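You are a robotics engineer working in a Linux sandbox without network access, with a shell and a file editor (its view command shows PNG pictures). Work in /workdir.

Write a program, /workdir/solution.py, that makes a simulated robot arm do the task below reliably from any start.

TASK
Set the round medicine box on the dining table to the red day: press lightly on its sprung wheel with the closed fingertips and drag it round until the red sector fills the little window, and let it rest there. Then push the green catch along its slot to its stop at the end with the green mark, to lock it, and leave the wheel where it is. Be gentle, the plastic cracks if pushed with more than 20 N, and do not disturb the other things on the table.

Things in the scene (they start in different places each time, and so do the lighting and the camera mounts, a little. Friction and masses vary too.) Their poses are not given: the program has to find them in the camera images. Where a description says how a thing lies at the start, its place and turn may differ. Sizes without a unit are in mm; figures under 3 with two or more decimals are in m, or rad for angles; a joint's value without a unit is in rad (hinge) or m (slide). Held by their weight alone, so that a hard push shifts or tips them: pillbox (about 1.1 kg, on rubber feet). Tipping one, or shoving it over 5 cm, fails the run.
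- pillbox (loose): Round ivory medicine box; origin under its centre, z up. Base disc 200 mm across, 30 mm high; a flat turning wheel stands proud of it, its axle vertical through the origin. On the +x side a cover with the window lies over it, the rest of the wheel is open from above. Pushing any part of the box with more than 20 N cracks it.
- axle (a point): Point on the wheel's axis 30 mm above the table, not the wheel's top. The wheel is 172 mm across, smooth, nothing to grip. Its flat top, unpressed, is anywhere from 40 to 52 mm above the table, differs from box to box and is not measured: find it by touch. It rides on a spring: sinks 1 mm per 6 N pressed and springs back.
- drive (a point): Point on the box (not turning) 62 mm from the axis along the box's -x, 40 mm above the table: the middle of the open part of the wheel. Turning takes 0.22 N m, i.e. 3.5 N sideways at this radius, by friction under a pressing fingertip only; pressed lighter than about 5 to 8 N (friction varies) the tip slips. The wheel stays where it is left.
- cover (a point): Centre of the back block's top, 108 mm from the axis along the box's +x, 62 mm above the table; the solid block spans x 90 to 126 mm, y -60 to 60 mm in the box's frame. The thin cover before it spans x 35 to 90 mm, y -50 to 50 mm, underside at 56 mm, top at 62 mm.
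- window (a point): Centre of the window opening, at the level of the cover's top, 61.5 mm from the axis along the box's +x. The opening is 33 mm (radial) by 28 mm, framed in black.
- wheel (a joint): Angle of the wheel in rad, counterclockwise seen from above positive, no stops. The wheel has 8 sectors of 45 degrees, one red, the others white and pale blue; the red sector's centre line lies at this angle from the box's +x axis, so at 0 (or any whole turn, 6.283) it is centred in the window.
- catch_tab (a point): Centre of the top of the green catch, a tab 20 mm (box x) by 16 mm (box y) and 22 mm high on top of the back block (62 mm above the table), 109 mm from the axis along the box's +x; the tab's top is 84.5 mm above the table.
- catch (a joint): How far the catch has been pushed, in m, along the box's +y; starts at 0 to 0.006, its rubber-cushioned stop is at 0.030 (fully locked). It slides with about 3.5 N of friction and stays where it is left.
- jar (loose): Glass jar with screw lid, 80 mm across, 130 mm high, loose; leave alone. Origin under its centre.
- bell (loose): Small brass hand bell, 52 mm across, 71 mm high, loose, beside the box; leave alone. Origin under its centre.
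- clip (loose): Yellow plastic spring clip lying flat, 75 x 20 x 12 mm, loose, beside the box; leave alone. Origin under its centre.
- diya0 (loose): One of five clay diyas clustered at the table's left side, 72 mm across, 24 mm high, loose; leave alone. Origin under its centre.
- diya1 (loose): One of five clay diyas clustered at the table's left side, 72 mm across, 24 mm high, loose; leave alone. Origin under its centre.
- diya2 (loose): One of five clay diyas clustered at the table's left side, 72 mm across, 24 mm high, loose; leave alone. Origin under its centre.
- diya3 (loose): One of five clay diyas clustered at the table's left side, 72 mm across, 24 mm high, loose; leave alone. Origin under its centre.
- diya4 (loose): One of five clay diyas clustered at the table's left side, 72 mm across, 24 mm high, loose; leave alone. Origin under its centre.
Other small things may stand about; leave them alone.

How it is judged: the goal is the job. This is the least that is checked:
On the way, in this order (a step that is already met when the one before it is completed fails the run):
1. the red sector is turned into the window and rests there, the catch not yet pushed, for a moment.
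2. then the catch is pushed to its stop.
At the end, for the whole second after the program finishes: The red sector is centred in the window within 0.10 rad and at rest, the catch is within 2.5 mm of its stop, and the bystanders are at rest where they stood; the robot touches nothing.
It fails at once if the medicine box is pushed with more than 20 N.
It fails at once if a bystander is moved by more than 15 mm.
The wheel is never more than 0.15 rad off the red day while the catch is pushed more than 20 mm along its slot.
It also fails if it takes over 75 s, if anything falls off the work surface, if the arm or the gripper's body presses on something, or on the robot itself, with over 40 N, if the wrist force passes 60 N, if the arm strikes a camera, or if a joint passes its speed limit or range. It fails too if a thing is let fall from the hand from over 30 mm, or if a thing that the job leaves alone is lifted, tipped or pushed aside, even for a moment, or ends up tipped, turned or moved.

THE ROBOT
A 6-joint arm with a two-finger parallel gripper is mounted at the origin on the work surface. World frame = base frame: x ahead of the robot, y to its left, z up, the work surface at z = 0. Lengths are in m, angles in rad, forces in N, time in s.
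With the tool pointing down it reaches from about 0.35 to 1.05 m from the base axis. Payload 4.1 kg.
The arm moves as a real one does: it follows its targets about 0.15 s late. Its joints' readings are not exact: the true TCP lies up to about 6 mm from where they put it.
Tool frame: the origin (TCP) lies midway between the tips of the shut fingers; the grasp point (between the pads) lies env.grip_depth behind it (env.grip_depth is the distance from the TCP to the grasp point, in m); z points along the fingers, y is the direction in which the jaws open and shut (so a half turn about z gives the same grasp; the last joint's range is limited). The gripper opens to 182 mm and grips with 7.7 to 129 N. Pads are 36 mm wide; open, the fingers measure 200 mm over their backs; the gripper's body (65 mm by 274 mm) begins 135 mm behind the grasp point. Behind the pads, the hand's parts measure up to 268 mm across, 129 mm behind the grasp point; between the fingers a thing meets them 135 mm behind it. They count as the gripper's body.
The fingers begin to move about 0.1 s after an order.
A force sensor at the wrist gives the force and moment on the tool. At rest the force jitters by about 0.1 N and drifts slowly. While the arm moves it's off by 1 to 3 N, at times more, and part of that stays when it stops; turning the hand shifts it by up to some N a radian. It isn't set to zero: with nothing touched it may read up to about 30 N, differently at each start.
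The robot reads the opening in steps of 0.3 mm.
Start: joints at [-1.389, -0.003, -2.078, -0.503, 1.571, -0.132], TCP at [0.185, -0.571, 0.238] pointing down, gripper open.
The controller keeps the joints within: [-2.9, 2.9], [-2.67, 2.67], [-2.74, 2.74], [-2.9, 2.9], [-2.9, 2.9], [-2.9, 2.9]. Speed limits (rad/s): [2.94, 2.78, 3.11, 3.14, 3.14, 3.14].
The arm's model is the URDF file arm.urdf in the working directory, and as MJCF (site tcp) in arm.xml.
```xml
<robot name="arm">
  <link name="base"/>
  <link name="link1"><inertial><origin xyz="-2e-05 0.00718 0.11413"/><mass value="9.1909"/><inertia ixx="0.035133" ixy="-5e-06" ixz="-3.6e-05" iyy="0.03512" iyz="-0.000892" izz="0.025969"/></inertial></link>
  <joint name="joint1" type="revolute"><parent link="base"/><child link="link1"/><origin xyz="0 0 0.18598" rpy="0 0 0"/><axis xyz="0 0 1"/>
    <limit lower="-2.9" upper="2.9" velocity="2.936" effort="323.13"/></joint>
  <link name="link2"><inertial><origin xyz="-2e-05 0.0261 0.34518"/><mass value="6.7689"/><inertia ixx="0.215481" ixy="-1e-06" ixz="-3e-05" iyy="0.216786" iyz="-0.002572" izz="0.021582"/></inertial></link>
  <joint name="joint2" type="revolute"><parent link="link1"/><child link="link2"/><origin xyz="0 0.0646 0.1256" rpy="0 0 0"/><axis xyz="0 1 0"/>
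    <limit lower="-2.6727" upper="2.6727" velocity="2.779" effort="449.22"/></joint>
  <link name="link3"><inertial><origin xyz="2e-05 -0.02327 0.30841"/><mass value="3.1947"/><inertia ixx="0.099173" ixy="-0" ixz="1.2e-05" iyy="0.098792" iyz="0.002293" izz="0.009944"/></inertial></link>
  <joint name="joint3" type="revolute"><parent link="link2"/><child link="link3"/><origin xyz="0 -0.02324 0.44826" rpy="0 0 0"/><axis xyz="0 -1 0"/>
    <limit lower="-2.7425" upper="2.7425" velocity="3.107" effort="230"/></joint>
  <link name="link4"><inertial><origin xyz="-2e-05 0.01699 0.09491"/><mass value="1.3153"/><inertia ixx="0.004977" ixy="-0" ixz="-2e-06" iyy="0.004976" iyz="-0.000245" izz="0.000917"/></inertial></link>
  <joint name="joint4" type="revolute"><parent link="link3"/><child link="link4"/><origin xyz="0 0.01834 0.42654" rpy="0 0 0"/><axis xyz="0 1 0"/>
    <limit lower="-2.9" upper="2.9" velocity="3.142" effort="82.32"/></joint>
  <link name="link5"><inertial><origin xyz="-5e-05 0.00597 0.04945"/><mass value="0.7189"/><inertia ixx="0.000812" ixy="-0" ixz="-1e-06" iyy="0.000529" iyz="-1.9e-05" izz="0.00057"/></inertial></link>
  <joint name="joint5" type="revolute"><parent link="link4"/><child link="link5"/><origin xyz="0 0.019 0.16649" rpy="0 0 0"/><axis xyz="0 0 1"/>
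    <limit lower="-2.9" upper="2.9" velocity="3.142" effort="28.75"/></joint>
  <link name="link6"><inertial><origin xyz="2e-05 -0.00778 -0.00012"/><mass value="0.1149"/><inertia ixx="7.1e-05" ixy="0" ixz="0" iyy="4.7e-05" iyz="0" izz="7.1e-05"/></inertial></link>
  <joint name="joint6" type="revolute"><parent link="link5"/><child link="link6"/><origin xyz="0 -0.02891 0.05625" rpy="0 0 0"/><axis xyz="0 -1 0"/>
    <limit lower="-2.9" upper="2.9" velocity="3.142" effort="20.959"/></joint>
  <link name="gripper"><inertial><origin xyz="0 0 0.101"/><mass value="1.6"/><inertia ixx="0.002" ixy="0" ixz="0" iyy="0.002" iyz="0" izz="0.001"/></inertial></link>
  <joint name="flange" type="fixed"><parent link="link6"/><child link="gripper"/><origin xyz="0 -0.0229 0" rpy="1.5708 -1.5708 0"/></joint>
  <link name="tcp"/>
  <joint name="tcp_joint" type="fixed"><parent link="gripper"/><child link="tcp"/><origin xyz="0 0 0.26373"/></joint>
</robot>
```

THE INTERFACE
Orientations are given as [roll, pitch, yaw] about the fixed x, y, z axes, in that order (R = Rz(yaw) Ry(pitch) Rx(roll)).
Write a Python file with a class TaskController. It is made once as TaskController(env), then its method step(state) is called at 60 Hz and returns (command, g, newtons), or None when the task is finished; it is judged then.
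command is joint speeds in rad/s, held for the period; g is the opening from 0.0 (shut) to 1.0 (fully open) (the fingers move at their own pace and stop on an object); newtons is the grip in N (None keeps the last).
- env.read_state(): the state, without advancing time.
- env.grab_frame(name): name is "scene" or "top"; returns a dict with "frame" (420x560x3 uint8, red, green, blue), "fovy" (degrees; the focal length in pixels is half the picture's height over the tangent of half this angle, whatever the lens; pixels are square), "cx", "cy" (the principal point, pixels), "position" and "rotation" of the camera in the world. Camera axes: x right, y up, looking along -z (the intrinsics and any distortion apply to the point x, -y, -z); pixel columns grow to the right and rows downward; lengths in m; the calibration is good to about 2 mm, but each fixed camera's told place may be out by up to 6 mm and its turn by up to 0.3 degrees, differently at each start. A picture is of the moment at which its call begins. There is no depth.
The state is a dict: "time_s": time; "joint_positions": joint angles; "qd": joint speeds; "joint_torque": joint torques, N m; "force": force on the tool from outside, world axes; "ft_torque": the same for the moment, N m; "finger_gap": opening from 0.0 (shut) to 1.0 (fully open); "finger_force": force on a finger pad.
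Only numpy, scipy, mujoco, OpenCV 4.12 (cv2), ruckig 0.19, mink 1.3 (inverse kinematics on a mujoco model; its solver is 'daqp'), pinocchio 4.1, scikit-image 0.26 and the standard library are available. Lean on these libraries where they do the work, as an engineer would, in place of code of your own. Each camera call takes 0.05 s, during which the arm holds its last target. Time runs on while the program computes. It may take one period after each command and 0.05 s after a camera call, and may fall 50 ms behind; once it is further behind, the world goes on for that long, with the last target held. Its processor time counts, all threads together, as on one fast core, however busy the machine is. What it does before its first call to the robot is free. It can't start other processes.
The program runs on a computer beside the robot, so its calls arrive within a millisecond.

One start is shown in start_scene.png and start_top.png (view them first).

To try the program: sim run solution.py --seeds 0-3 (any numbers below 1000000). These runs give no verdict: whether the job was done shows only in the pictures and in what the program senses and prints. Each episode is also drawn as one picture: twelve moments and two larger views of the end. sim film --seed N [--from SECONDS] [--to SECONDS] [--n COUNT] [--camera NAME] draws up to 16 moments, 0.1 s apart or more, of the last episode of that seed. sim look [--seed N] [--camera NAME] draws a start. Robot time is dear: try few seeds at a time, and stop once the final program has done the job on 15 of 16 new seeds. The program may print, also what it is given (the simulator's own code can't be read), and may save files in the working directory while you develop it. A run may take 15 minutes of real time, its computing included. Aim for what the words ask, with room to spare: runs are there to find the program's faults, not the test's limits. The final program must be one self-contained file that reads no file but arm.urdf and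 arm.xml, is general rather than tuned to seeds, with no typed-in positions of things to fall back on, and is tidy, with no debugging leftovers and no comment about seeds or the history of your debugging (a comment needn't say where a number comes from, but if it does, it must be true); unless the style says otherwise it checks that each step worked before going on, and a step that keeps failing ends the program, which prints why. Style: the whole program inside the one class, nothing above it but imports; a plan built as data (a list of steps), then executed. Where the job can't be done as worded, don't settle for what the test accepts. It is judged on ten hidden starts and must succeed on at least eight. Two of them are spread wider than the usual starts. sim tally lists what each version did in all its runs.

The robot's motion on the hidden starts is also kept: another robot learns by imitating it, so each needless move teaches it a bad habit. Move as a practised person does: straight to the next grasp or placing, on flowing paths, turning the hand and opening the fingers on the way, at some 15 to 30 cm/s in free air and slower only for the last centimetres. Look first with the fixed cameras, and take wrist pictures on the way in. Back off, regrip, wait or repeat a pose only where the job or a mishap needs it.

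```bash
cd /workdir; ls -la; cat arm.xml; sim --help
```

View /workdir/start_scene.png

View /workdir/start_top.png

```text
total 624
drwxr-xr-x  3 agent agent   4096 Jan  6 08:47 .
drwxr-xr-x 23 root  root    4096 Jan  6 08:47 ..
-rw-r--r--  1 agent agent   3058 Jan  1  1970 arm.urdf
-rw-r--r--  1 agent agent   2097 Jan  1  1970 arm.xml
drwxr-xr-x  2 agent agent   4096 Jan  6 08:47 pics
-rw-r--r--  1 agent agent 321874 Jan  1  1970 start_scene.png
-rw-r--r--  1 agent agent 292418 Jan  1  1970 start_top.png
<mujoco model="arm">
  <compiler angle="radian" eulerseq="XYZ"/>
  <worldbody>
    <body name="link1" pos="0 0 0.18598" euler="0 0 0">
      <joint name="joint1" axis="0 0 1" range="-2.9 2.9" armature="11.9"/>
      <inertial pos="-2e-05 0.00718 0.11413" mass="9.1909" fullinertia="0.035133 0.03512 0.025969 -5e-06 -3.6e-05 -0.000892"/>
      <body name="link2" pos="0 0.0646 0.1256" euler="0 0 0">
        <joint name="joint2" axis="0 1 0" range="-2.6727 2.6727" armature="20.3"/>
        <inertial pos="-2e-05 0.0261 0.34518" mass="6.7689" fullinertia="0.215481 0.216786 0.021582 -1e-06 -3e-05 -0.002572"/>
        <body name="link3" pos="0 -0.02324 0.44826" euler="0 0 0">
          <joint name="joint3" axis="0 -1 0" range="-2.7425 2.7425" armature="6.98"/>
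          <inertial pos="2e-05 -0.02327 0.30841" mass="3.1947" fullinertia="0.099173 0.098792 0.009944 -0 1.2e-05 0.002293"/>
          <body name="link4" pos="0 0.01834 0.42654" euler="0 0 0">
            <joint name="joint4" axis="0 1 0" range="-2.9 2.9" armature="0.504"/>
            <inertial pos="-2e-05 0.01699 0.09491" mass="1.3153" fullinertia="0.004977 0.004976 0.000917 -0 -2e-06 -0.000245"/>
            <body name="link5" pos="0 0.019 0.16649" euler="0 0 0">
              <joint name="joint5" axis="0 0 1" range="-2.9 2.9" armature="0.152"/>
              <inertial pos="-5e-05 0.00597 0.04945" mass="0.7189" fullinertia="0.000812 0.000529 0.00057 -0 -1e-06 -1.9e-05"/>
              <body name="link6" pos="0 -0.02891 0.05625" euler="0 0 0">
                <joint name="joint6" axis="0 -1 0" range="-2.9 2.9" armature="0.114"/>
                <inertial pos="2e-05 -0.00778 -0.00012" mass="0.1149" fullinertia="7.1e-05 4.7e-05 7.1e-05 0 0 0"/>
                <body name="gripper" pos="0 -0.0229 0" euler="1.5708 -1.5708 0">
                  <inertial pos="0 0 0.101" mass="1.6" diaginertia="0.002 0.002 0.001"/>
                  <site name="tcp" pos="0 0 0.26373"/>
                </body>
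              </body>
            </body>
          </body>
        </body>
      </body>
    </body>
  </worldbody>
</mujoco>usage: sim [-h] {run,look,film,tally} ...

positional arguments:
  {run,look,film,tally}

options:
  -h, --help            show this help message and exit
```

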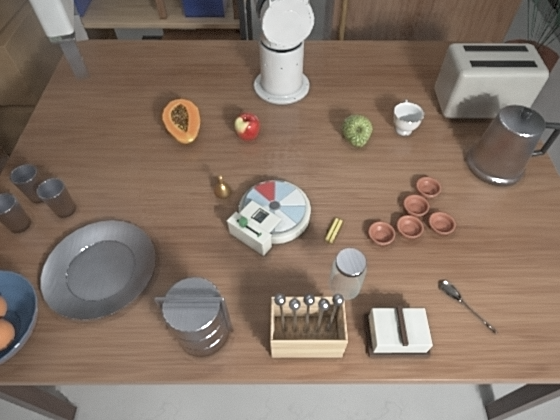

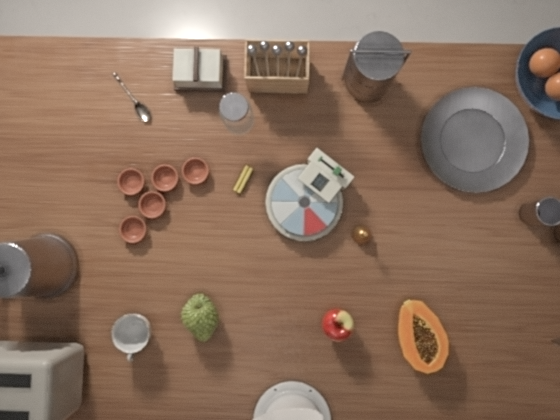

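```bash
cd /workdir; for c in run look film tally; do sim $c --help; done; nproc
mkdir -p dev; cat > dev/grab.py <<'E'
import numpy as np, pickle, time
class TaskController:
    def __init__(s, env):
        s.env=env
        d={n:env.grab_frame(n) for n in ('top','scene')}
        d['top2']=env.grab_frame('top')
        st=env.read_state()
        print(st, env.grip_depth, [a for a in dir(env) if a[0]!='_'])
        print({n:{k:v for k,v in d[n].items() if k!='frame'} for n in ('top','scene')})
        pickle.dump(d,open('/workdir/dev/g_%d.pkl'%(time.time()*1000),'wb'))
    def step(s,st): return None
E
sim run dev/grab.py --seeds 0-3; ls dev pics
```

```text
usage: sim run [-h] [--seeds SEEDS] [--film] program

positional arguments:
  program

options:
  -h, --help     show this help message and exit
  --seeds SEEDS
  --film
usage: sim look [-h] [--seed SEED] [--camera CAMERA]

options:
  -h, --help       show this help message and exit
  --seed SEED
  --camera CAMERA
usage: sim film [-h] [--seed SEED] [--from START] [--to STOP] [--n N]
                [--camera CAMERA]

options:
  -h, --help       show this help message and exit
  --seed SEED
  --from START
  --to STOP
  --n N
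  --camera CAMERA
usage: sim tally [-h] [program]

positional arguments:
  program

options:
  -h, --help  show this help message and exit
4
seed 0: ran (1.45 s)
  peaks (forces smoothed over 0.04 s; joint_speed as a share of its limit): {'wrist_N': 0.03, 'joint_speed': 0.0}
  printed:
    {'time_s': 0.15, 'joint_positions': array([-1.3894849 , -0.00295346, -2.07835897, -0.50315368,  1.57078739,
           -0.13150127]), 'qd': array([-0.00141985, -0.00070745, -0.00086456,  0.00115799, -0.00064517,
            0.00015478]), 'joint_torque': array([-5.53097801e-03, -4.16096614e+01,  3.85947959e+01, -6.46232181e+00,
            5.57712782e-03,  1.03873930e-02]), 'force': array([ 2.25926961,  4.26194477, -6.99428074]), 'ft_torque': array([ 0.1417164 , -0.00487008,  0.03266918]), 'finger_force': 0.0, 'finger_gap': 0.9996157224418093} 0.0115 ['PlanningError', 'grab_frame', 'grip_depth', 'read_state']
    {'top': {'fovy': 49.13749140496951, 'cx': 278.255009648833, 'cy': 209.35843011506418, 'position': array([0.47861538, 0.02538643, 1.21610519]), 'rotation': array([ 0.06895576, -0.00213107, -1.57815072])}, 'scene': {'fovy': 53.21289264926505, 'cx': 286.17491772938416, 'cy': 201.91708476532466, 'position': array([1.2445088 , 0.02708823, 0.99751037]), 'rotation': array([ 0.64911883, -0.00574171,  1.56224432])}}
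seed 1: ran (1.45 s)
  peaks (forces smoothed over 0.04 s; joint_speed as a share of its limit): {'wrist_N': 0.03, 'joint_speed': 0.0}
  printed:
    {'time_s': 0.15, 'joint_positions': array([-1.38950931, -0.00297622, -2.07835462, -0.50316626,  1.57079574,
           -0.13149196]), 'qd': array([-0.00055248,  0.00014709,  0.00124826, -0.00182453, -0.00050685,
            0.0004152 ]), 'joint_torque': array([ 5.83485097e-03, -4.15930019e+01,  3.86112940e+01, -6.45797339e+00,
            1.80440016e-03, -1.07562057e-02]), 'force': array([ 0.62481985, -4.10247067, -1.7798883 ]), 'ft_torque': array([ 0.00817514, -0.00730536,  0.01870143]), 'finger_force': 0.0, 'finger_gap': 0.9996157224418093} 0.0115 ['PlanningError', 'grab_frame', 'grip_depth', 'read_state']
    {'top': {'fovy': 49.13749140496951, 'cx': 278.255009648833, 'cy': 209.35843011506418, 'position': array([0.46110936, 0.03595898, 1.23716459]), 'rotation': array([ 0.07882582,  0.00231646, -1.59094035])}, 'scene': {'fovy': 53.21289264926505, 'cx': 286.17491772938416, 'cy': 201.91708476532466, 'position': array([1.24730222, 0.00567446, 0.9591358 ]), 'rotation': array([ 0.66687836, -0.00702715,  1.52052856])}}
seed 2: ran (1.45 s)
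  peaks (forces smoothed over 0.04 s; joint_speed as a share of its limit): {'wrist_N': 0.03, 'joint_speed': 0.0}
  printed:
    {'time_s': 0.15, 'joint_positions': array([-1.38948172, -0.00296914, -2.07834085, -0.50317981,  1.57080572,
           -0.1315052 ]), 'qd': array([ 0.00438569,  0.0003448 , -0.0021726 ,  0.00276751,  0.00131811,
            0.00135763]), 'joint_torque': array([-2.15472035e-02, -4.15949804e+01,  3.85784755e+01, -6.46171222e+00,
            2.77699755e-03, -2.10517194e-05]), 'force': array([-0.25428477, -1.3823408 , -5.9512051 ]), 'ft_torque': array([ 0.02661104, -0.1033473 ,  0.02736626]), 'finger_force': 0.0, 'finger_gap': 0.9996157224418093} 0.0115 ['PlanningError', 'grab_frame', 'grip_depth', 'read_state']
    {'top': {'fovy': 49.13749140496951, 'cx': 278.255009648833, 'cy': 209.35843011506418, 'position': array([0.47253876, 0.05291429, 1.24247399]), 'rotation': array([ 0.07399343, -0.02573942, -1.55619655])}, 'scene': {'fovy': 53.21289264926505, 'cx': 286.17491772938416, 'cy': 201.91708476532466, 'position': array([1.26381712, 0.03324515, 0.98327963]), 'rotation': array([0.65535609, 0.01259823, 1.5665292 ])}}
seed 3: ran (1.45 s)
  peaks (forces smoothed over 0.04 s; joint_speed as a share of its limit): {'wrist_N': 0.03, 'joint_speed': 0.0}
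  printed:
    {'time_s': 0.15, 'joint_positions': array([-1.38947803, -0.00292361, -2.07834998, -0.50318426,  1.5707984 ,
           -0.13152224]), 'qd': array([-0.00067925, -0.00107171, -0.00061444,  0.00041429,  0.00110887,
            0.00146061]), 'joint_torque': array([ 9.62627008e-03, -4.15881404e+01,  3.86133429e+01, -6.46130617e+00,
           -6.42346645e-03,  1.26380618e-03]), 'force': array([2.03436102, 0.08600061, 0.30844984]), 'ft_torque': array([-0.00249153, -0.02582744,  0.00679433]), 'finger_force': 0.0, 'finger_gap': 0.9996157224418093} 0.0115 ['PlanningError', 'grab_frame', 'grip_depth', 'read_state']
    {'top': {'fovy': 49.13749140496951, 'cx': 278.255009648833, 'cy': 209.35843011506418, 'position': array([0.48556847, 0.03611604, 1.24338432]), 'rotation': array([ 0.04424314,  0.009079  , -1.54737741])}, 'scene': {'fovy': 53.21289264926505, 'cx': 286.17491772938416, 'cy': 201.91708476532466, 'position': array([1.26304095, 0.01780441, 0.98455452]), 'rotation': array([0.65386482, 0.00526542, 1.5558743 ])}}
4 run
dev:
g_1799225309325.pkl
g_1799225309334.pkl
g_1799225309453.pkl
g_1799225309599.pkl
grab.py

pics:
```

```bash
cd /workdir; sim run dev/grab.py --seeds 4-11 | grep -c ran; cat > dev/crop.py <<'E'
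import pickle,glob,cv2,numpy as np
from scipy.spatial.transform import Rotation as R
fs=sorted(glob.glob('dev/g_*.pkl'))
for cam in('top','scene'):
  t=[]
  for f in fs:
    d=pickle.load(open(f,'rb'))[cam]
    Rm=R.from_euler('xyz',d['rotation']).as_matrix();p=Rm.T@(np.array([.58,0,.04])-d['position']);fo=210/np.tan(np.radians(d['fovy']/2))
    u=int(d['cx']+fo*p[0]/-p[2]);v=int(d['cy']-fo*p[1]/-p[2])
    t.append(cv2.resize(d['frame'][v-80:v+80,u-80:u+80,::-1],None,fx=3,fy=3,interpolation=cv2.INTER_CUBIC))
  cv2.imwrite(f'dev/{cam}.png',np.vstack([np.hstack(t[i:i+4]) for i in range(0,12,4)]))
E
python3 dev/crop.py; ls pics
```

View /workdir/dev/top.png

View /workdir/dev/scene.png

```text
8
```

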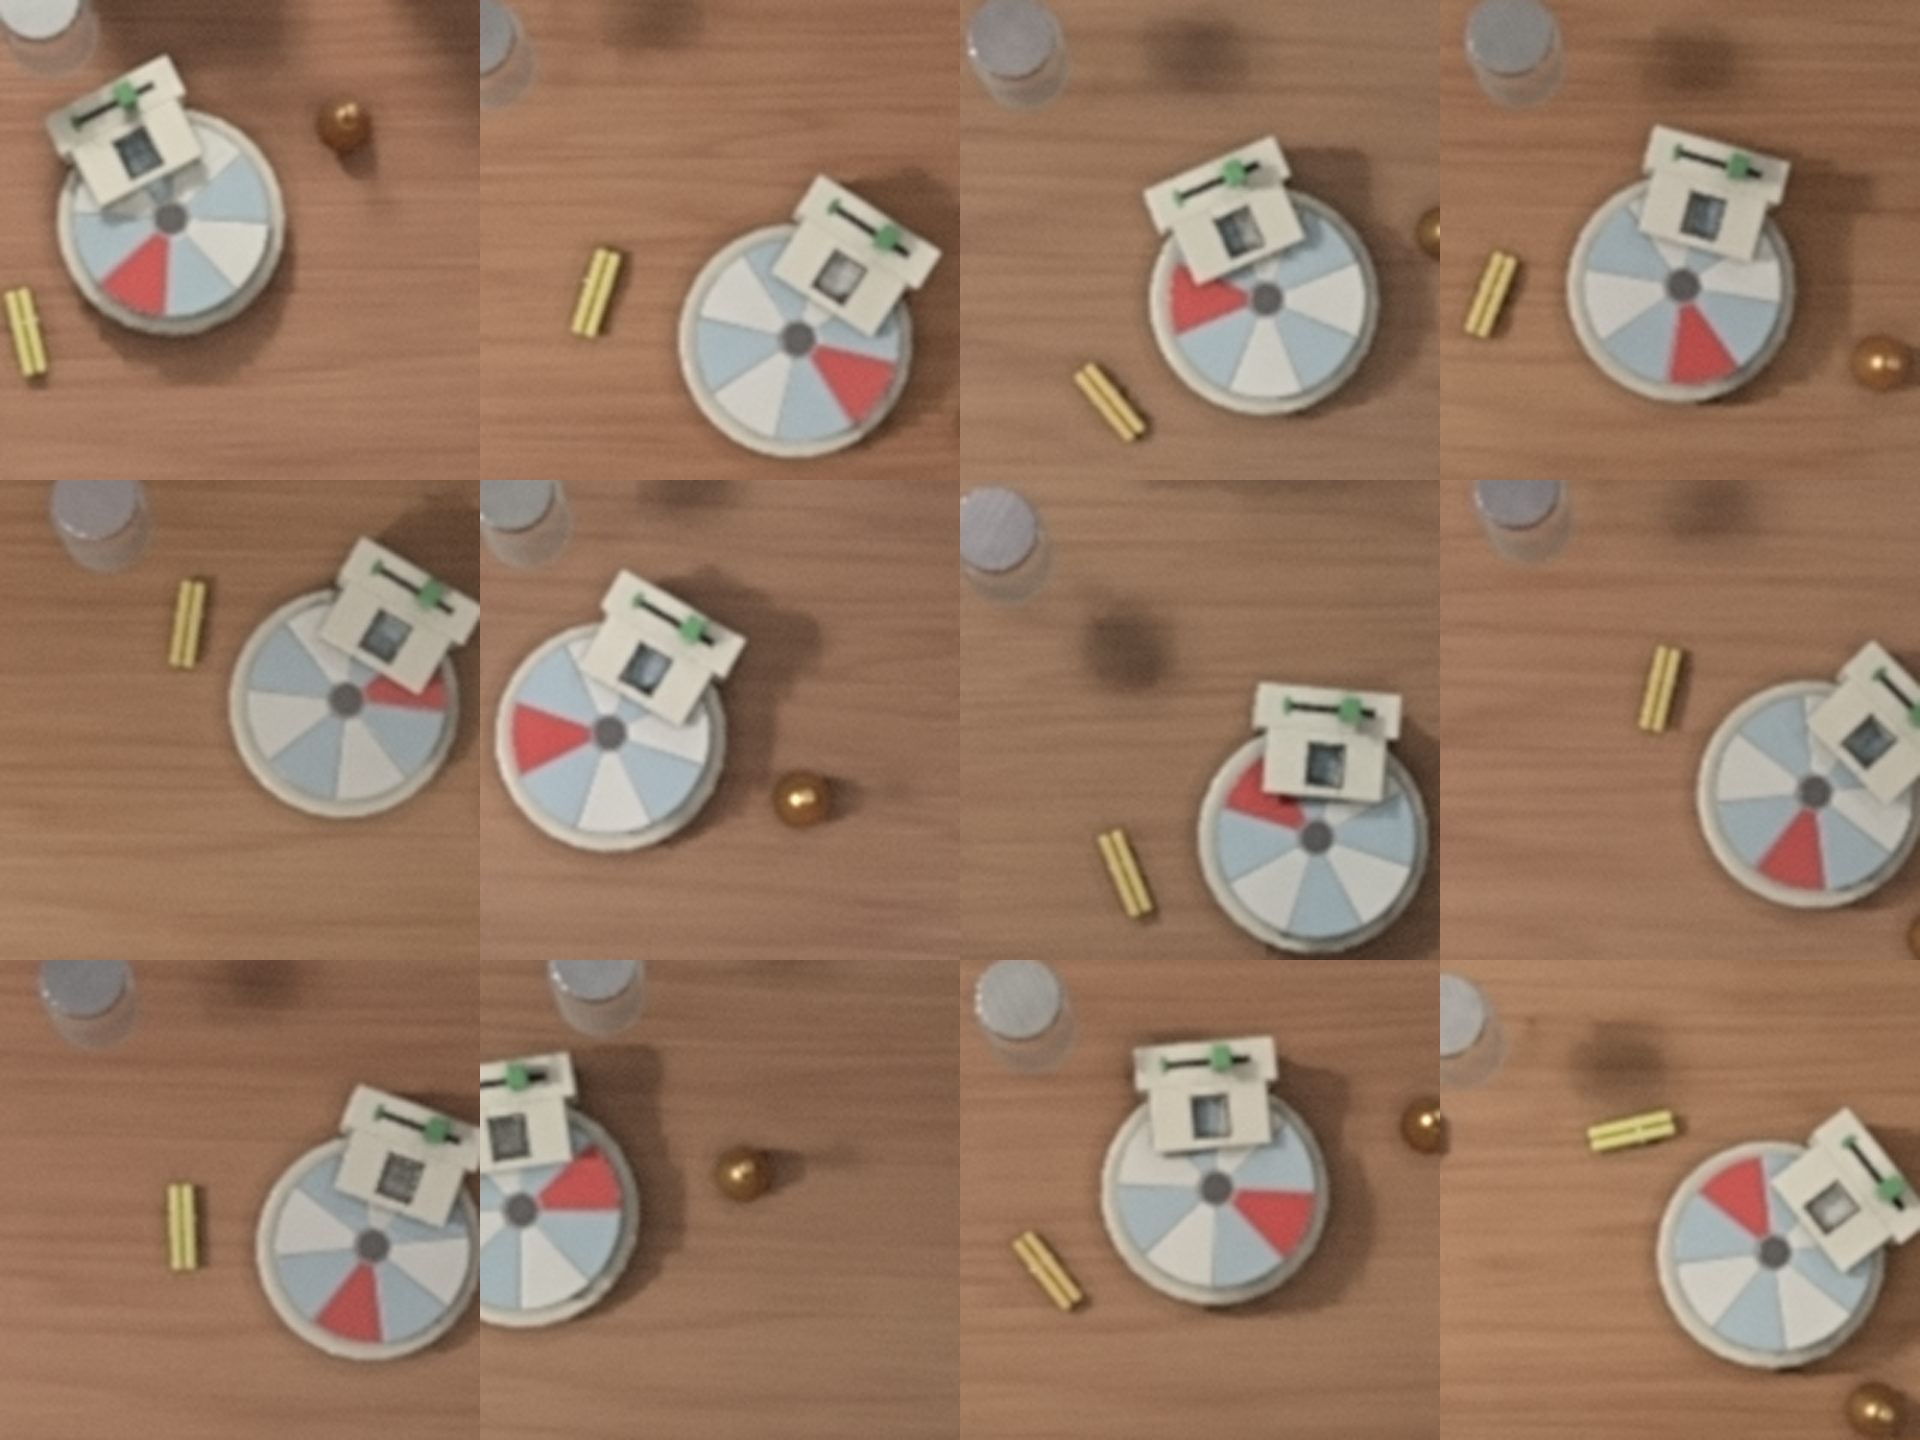

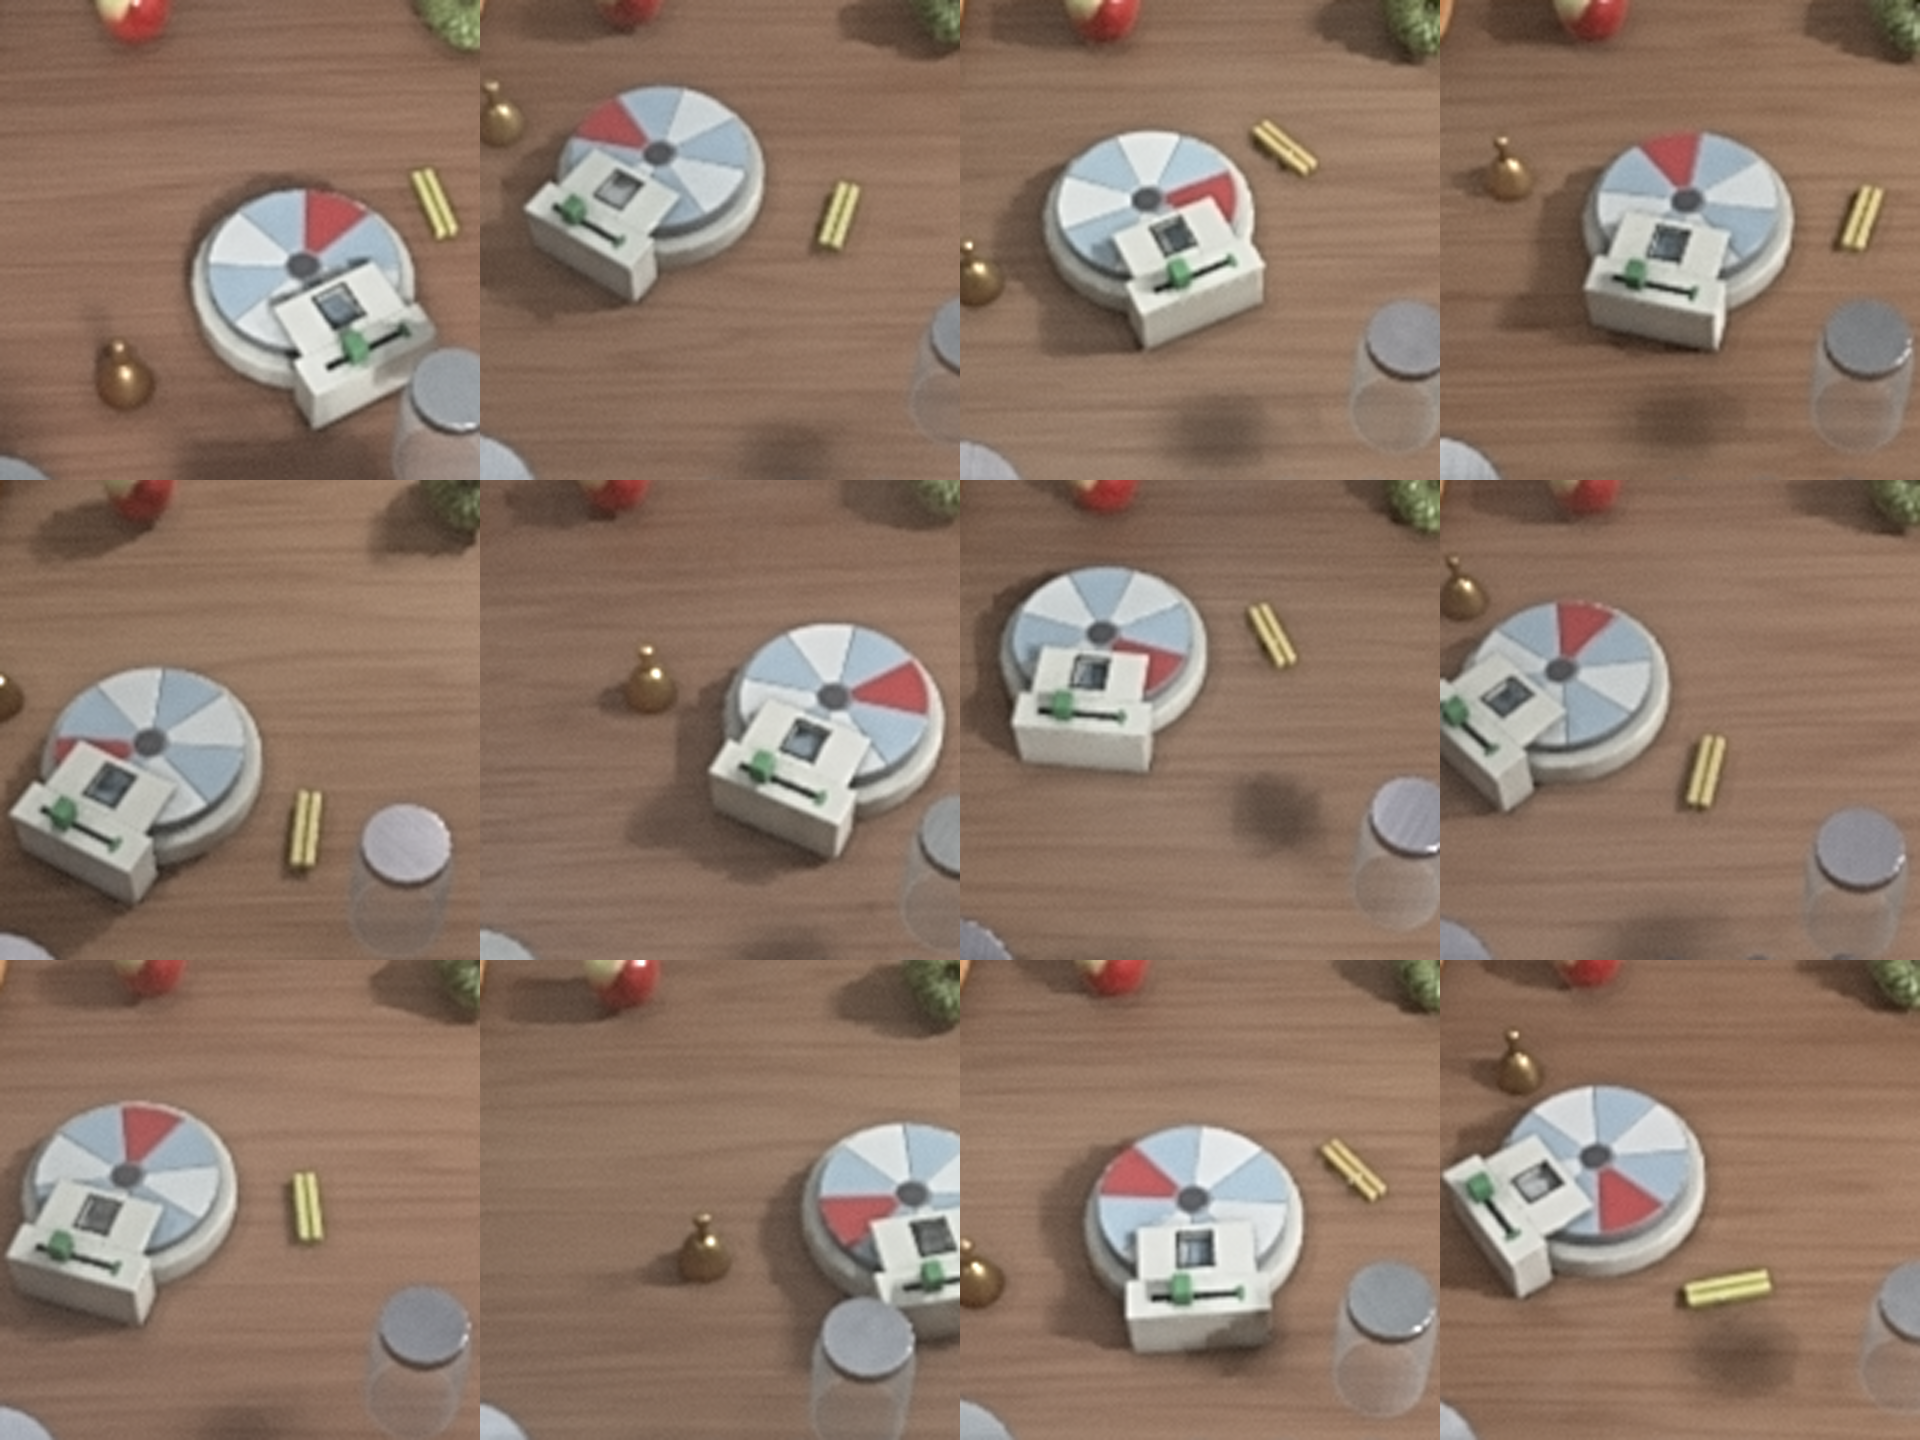

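```bash
cd /workdir; cat > dev/vis.py <<'E'
import numpy as np, cv2, time
from scipy.spatial.transform import Rotation
from scipy.optimize import least_squares
class V:
    @staticmethod
    def project(shot, pts):
        R=Rotation.from_euler('xyz',shot['rotation']).as_matrix()
        f=shot['frame'].shape[0]/2/np.tan(np.radians(shot['fovy']/2))
        p=(pts-shot['position'])@R
        return np.stack([shot['cx']+f*p[...,0]/-p[...,2], shot['cy']+f*p[...,1]/p[...,2]],-1)
    def rect(s,shot,pose,z,half=.14,step=.0005):
        a=np.arange(-half,half,step); X,Y=np.meshgrid(a,-a)
        c,sn=np.cos(pose[2]),np.sin(pose[2])
        uv=s.project(shot,np.stack([pose[0]+c*X-sn*Y,pose[1]+sn*X+c*Y,X*0+z],-1)).astype('f4')
        return cv2.remap(shot['frame'],uv,None,cv2.INTER_CUBIC)
    def coarse(s,shot):
        step=.004
        X,Y=np.meshgrid(np.arange(.2,1.1,step),np.arange(-.6,.6,step))
        uv=s.project(shot,np.stack([X,Y,X*0+.046],-1)).astype('f4')
        im=cv2.remap(shot['frame'],uv,None,cv2.INTER_LINEAR).astype('f4')+8
        blue=np.clip((im[...,2]-im[...,0])/im.sum(-1),0,.06)
        k=np.arange(-20,21)*step; z=k[None]+1j*k[:,None]
        ring=(abs(z)>.02)&(abs(z)<.08); ker=ring*np.exp(4j*np.angle(z))
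        resp=cv2.filter2D(blue,-1,ker.real)+1j*cv2.filter2D(blue,-1,ker.imag)
        i=np.unravel_index(abs(resp).argmax(),X.shape)
        far=np.hypot(X-X[i],Y-Y[i])>.12
        return X[i],Y[i],np.angle(resp[i])/4,abs(resp[i])/ring.sum(),abs(resp)[far].max()/ring.sum()
if __name__=='__main__':
    import pickle,glob
    v=V()
    for f in sorted(glob.glob('dev/g_*.pkl')):
        d=pickle.load(open(f,'rb'))
        print(np.round(v.coarse(d['top']),4),np.round(v.coarse(d['scene']),4))
    fs=sorted(glob.glob('dev/g_*.pkl'))
    t=[]
    for k,yaw in((10,.05),(6,-.07)):
      d=pickle.load(open(fs[k],'rb'))
      t.append(np.hstack([v.rect(d[c],[*v.coarse(d[c])[:2],yaw],.062,step=.0004) for c in('top','scene')]))
    cv2.imwrite('dev/r.png',np.vstack(t)[...,::-1])
E
python3 dev/vis.py
cat > dev/exp.py <<'E'
import numpy as np, pickle, mujoco
from scipy.spatial.transform import Rotation as Ro
class TaskController:
    def __init__(s, env):
        s.env=env; s.m=mujoco.MjModel.from_xml_path('arm.xml'); s.d=mujoco.MjData(s.m)
        s.st=env.read_state(); s.q=s.st['joint_positions'].copy(); s.log=[]; s.shots=[]; s.g=s.run()
    def fk(s,q):
        s.d.qpos[:]=q; mujoco.mj_kinematics(s.m,s.d); mujoco.mj_comPos(s.m,s.d)
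        return s.d.site_xpos[0].copy(), s.d.site_xmat[0].reshape(3,3).copy()
    def go(s,p,R):
        q=s.q.copy();J=np.zeros((6,6))
        for _ in range(3):
            a,B=s.fk(q); mujoco.mj_jacSite(s.m,s.d,J[:3],J[3:],0)
            q+=np.linalg.solve(J,np.r_[p-a,Ro.from_matrix(R@B.T).as_rotvec()])
        v=(q-s.q)*60; s.q=q; return v
    def line(s,p,eul,T):
        p0,R0=s.fk(s.q); w=Ro.from_matrix(Ro.from_euler('xyz',eul).as_matrix()@R0.T).as_rotvec()
        n=int(T*60)
        for i in range(1,n+1):
            u=i/n;u=u**3*(10-15*u+6*u*u)
            yield s.go(p0+(np.array(p)-p0)*u,Ro.from_rotvec(w*u).as_matrix()@R0)
    def wait(s,T,shot=True):
        for i in range(int(T*60)): yield np.zeros(6)
        if shot: s.shots.append((s.st['joint_positions'],{n:s.env.grab_frame(n) for n in('top','scene')}))
    def run(s):
        p,R=s.fk(s.q); print(p,Ro.from_matrix(R).as_euler('xyz'))
        pi=np.pi
        yield from s.line([.52,0,.2],[pi,0,pi],3); yield from s.wait(.7)
        yield from s.line([.52,0,.11],[pi,0,pi],1); yield from s.wait(.7)
        yield from s.line([.52,0,.11],[pi,0,pi/2],1.5); yield from s.wait(.7)
        yield from s.line([.52,0,.11],[pi,0,pi],1.5)
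        yield from s.line([.52,0,.11],[pi,0,pi*1.5],1.5); yield from s.wait(.7)
        yield from s.line([.52,0,.11],[pi,0,pi],1.5); yield from s.wait(.7,False)
        p0,R=s.fk(s.q)
        for i in range(1,181):
            u=i/180;u=u**3*(10-15*u+6*u*u)*pi*2
            yield s.go(p0+.06*np.array([1-np.cos(u),np.sin(u),0]),R)
        yield from s.wait(.7,False)
        pickle.dump((s.log,s.shots),open('/workdir/dev/exp_%d.pkl'%(abs(s.log[0][0]['force'][0])*100),'wb'))
    def step(s,st):
        s.st=st; s.log.append((st,s.q.copy()))
        v=next(s.g,None)
        return None if v is None else (v,0.,40.)
E
python3 -c "
import mujoco,numpy as np
from scipy.spatial.transform import Rotation as R
m=mujoco.MjModel.from_xml_path('arm.xml');d=mujoco.MjData(m);d.qpos[:]=[-1.3894849 , -0.00295346, -2.07835897, -0.50315368,  1.57078739,-0.13150127];mujoco.mj_forward(m,d);print(d.site_xpos,R.from_matrix(d.site_xmat.reshape(3,3)).as_euler('xyz'),d.qfrc_bias)
d.qpos[5]+=.1;mujoco.mj_forward(m,d);print(R.from_matrix(d.site_xmat.reshape(3,3)).as_euler('xyz'))
import matplotlib"
```

View /workdir/dev/r.png

```text
[ 0.952  -0.548   0.4071  0.0073  0.0052] [0.612  0.056  0.3602 0.0119 0.0053]
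[ 0.936  -0.552   0.6512  0.0065  0.0049] [ 0.48   -0.056   0.221   0.0085  0.0058]
[ 0.528  -0.06   -0.7734  0.0054  0.0053] [ 0.532  -0.056  -0.7847  0.0099  0.0045]
[ 0.94   -0.552   0.6686  0.0061  0.0056] [ 0.536   0.008  -0.5012  0.011   0.0064]
[ 0.932  -0.552   0.688   0.0059  0.0043] [ 0.6    -0.088  -0.5409  0.0104  0.0048]
[ 0.568   0.096  -0.6836  0.0071  0.0064] [ 0.564   0.104  -0.6726  0.0109  0.0045]
[ 0.48   -0.096   0.0636  0.0071  0.0066] [ 0.48   -0.1     0.0714  0.0103  0.0054]
[ 0.924  -0.552   0.6622  0.0065  0.005 ] [ 0.52   -0.116   0.5253  0.0101  0.0054]
[ 0.932  -0.552   0.6293  0.0066  0.0042] [ 0.556  -0.104   0.603   0.0075  0.0059]
[ 0.924  -0.556   0.7409  0.0056  0.0053] [ 0.576   0.176  -0.3406  0.0085  0.0059]
[ 0.944  -0.548   0.6185  0.0066  0.0044] [ 0.58   -0.012   0.297   0.0114  0.0056]
[ 0.928  -0.552   0.6569  0.0064  0.0044] [ 0.532  -0.08   -0.2946  0.0095  0.0051]
[[ 0.18457823 -0.57040089  0.23775686]] [-3.14140700e+00  1.44410910e-03 -1.25798717e+00] [ 0.00000000e+00 -2.85247958e+01  2.86840033e+01 -6.49108816e+00
 -3.63662434e-04 -1.63483142e-08]
[-3.14155208e+00  1.45506270e-03 -1.35798727e+00]
Traceback (most recent call last):
  File "<string>", line 6, in <module>
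    import matplotlib
ModuleNotFoundError: No module named 'matplotlib'
```

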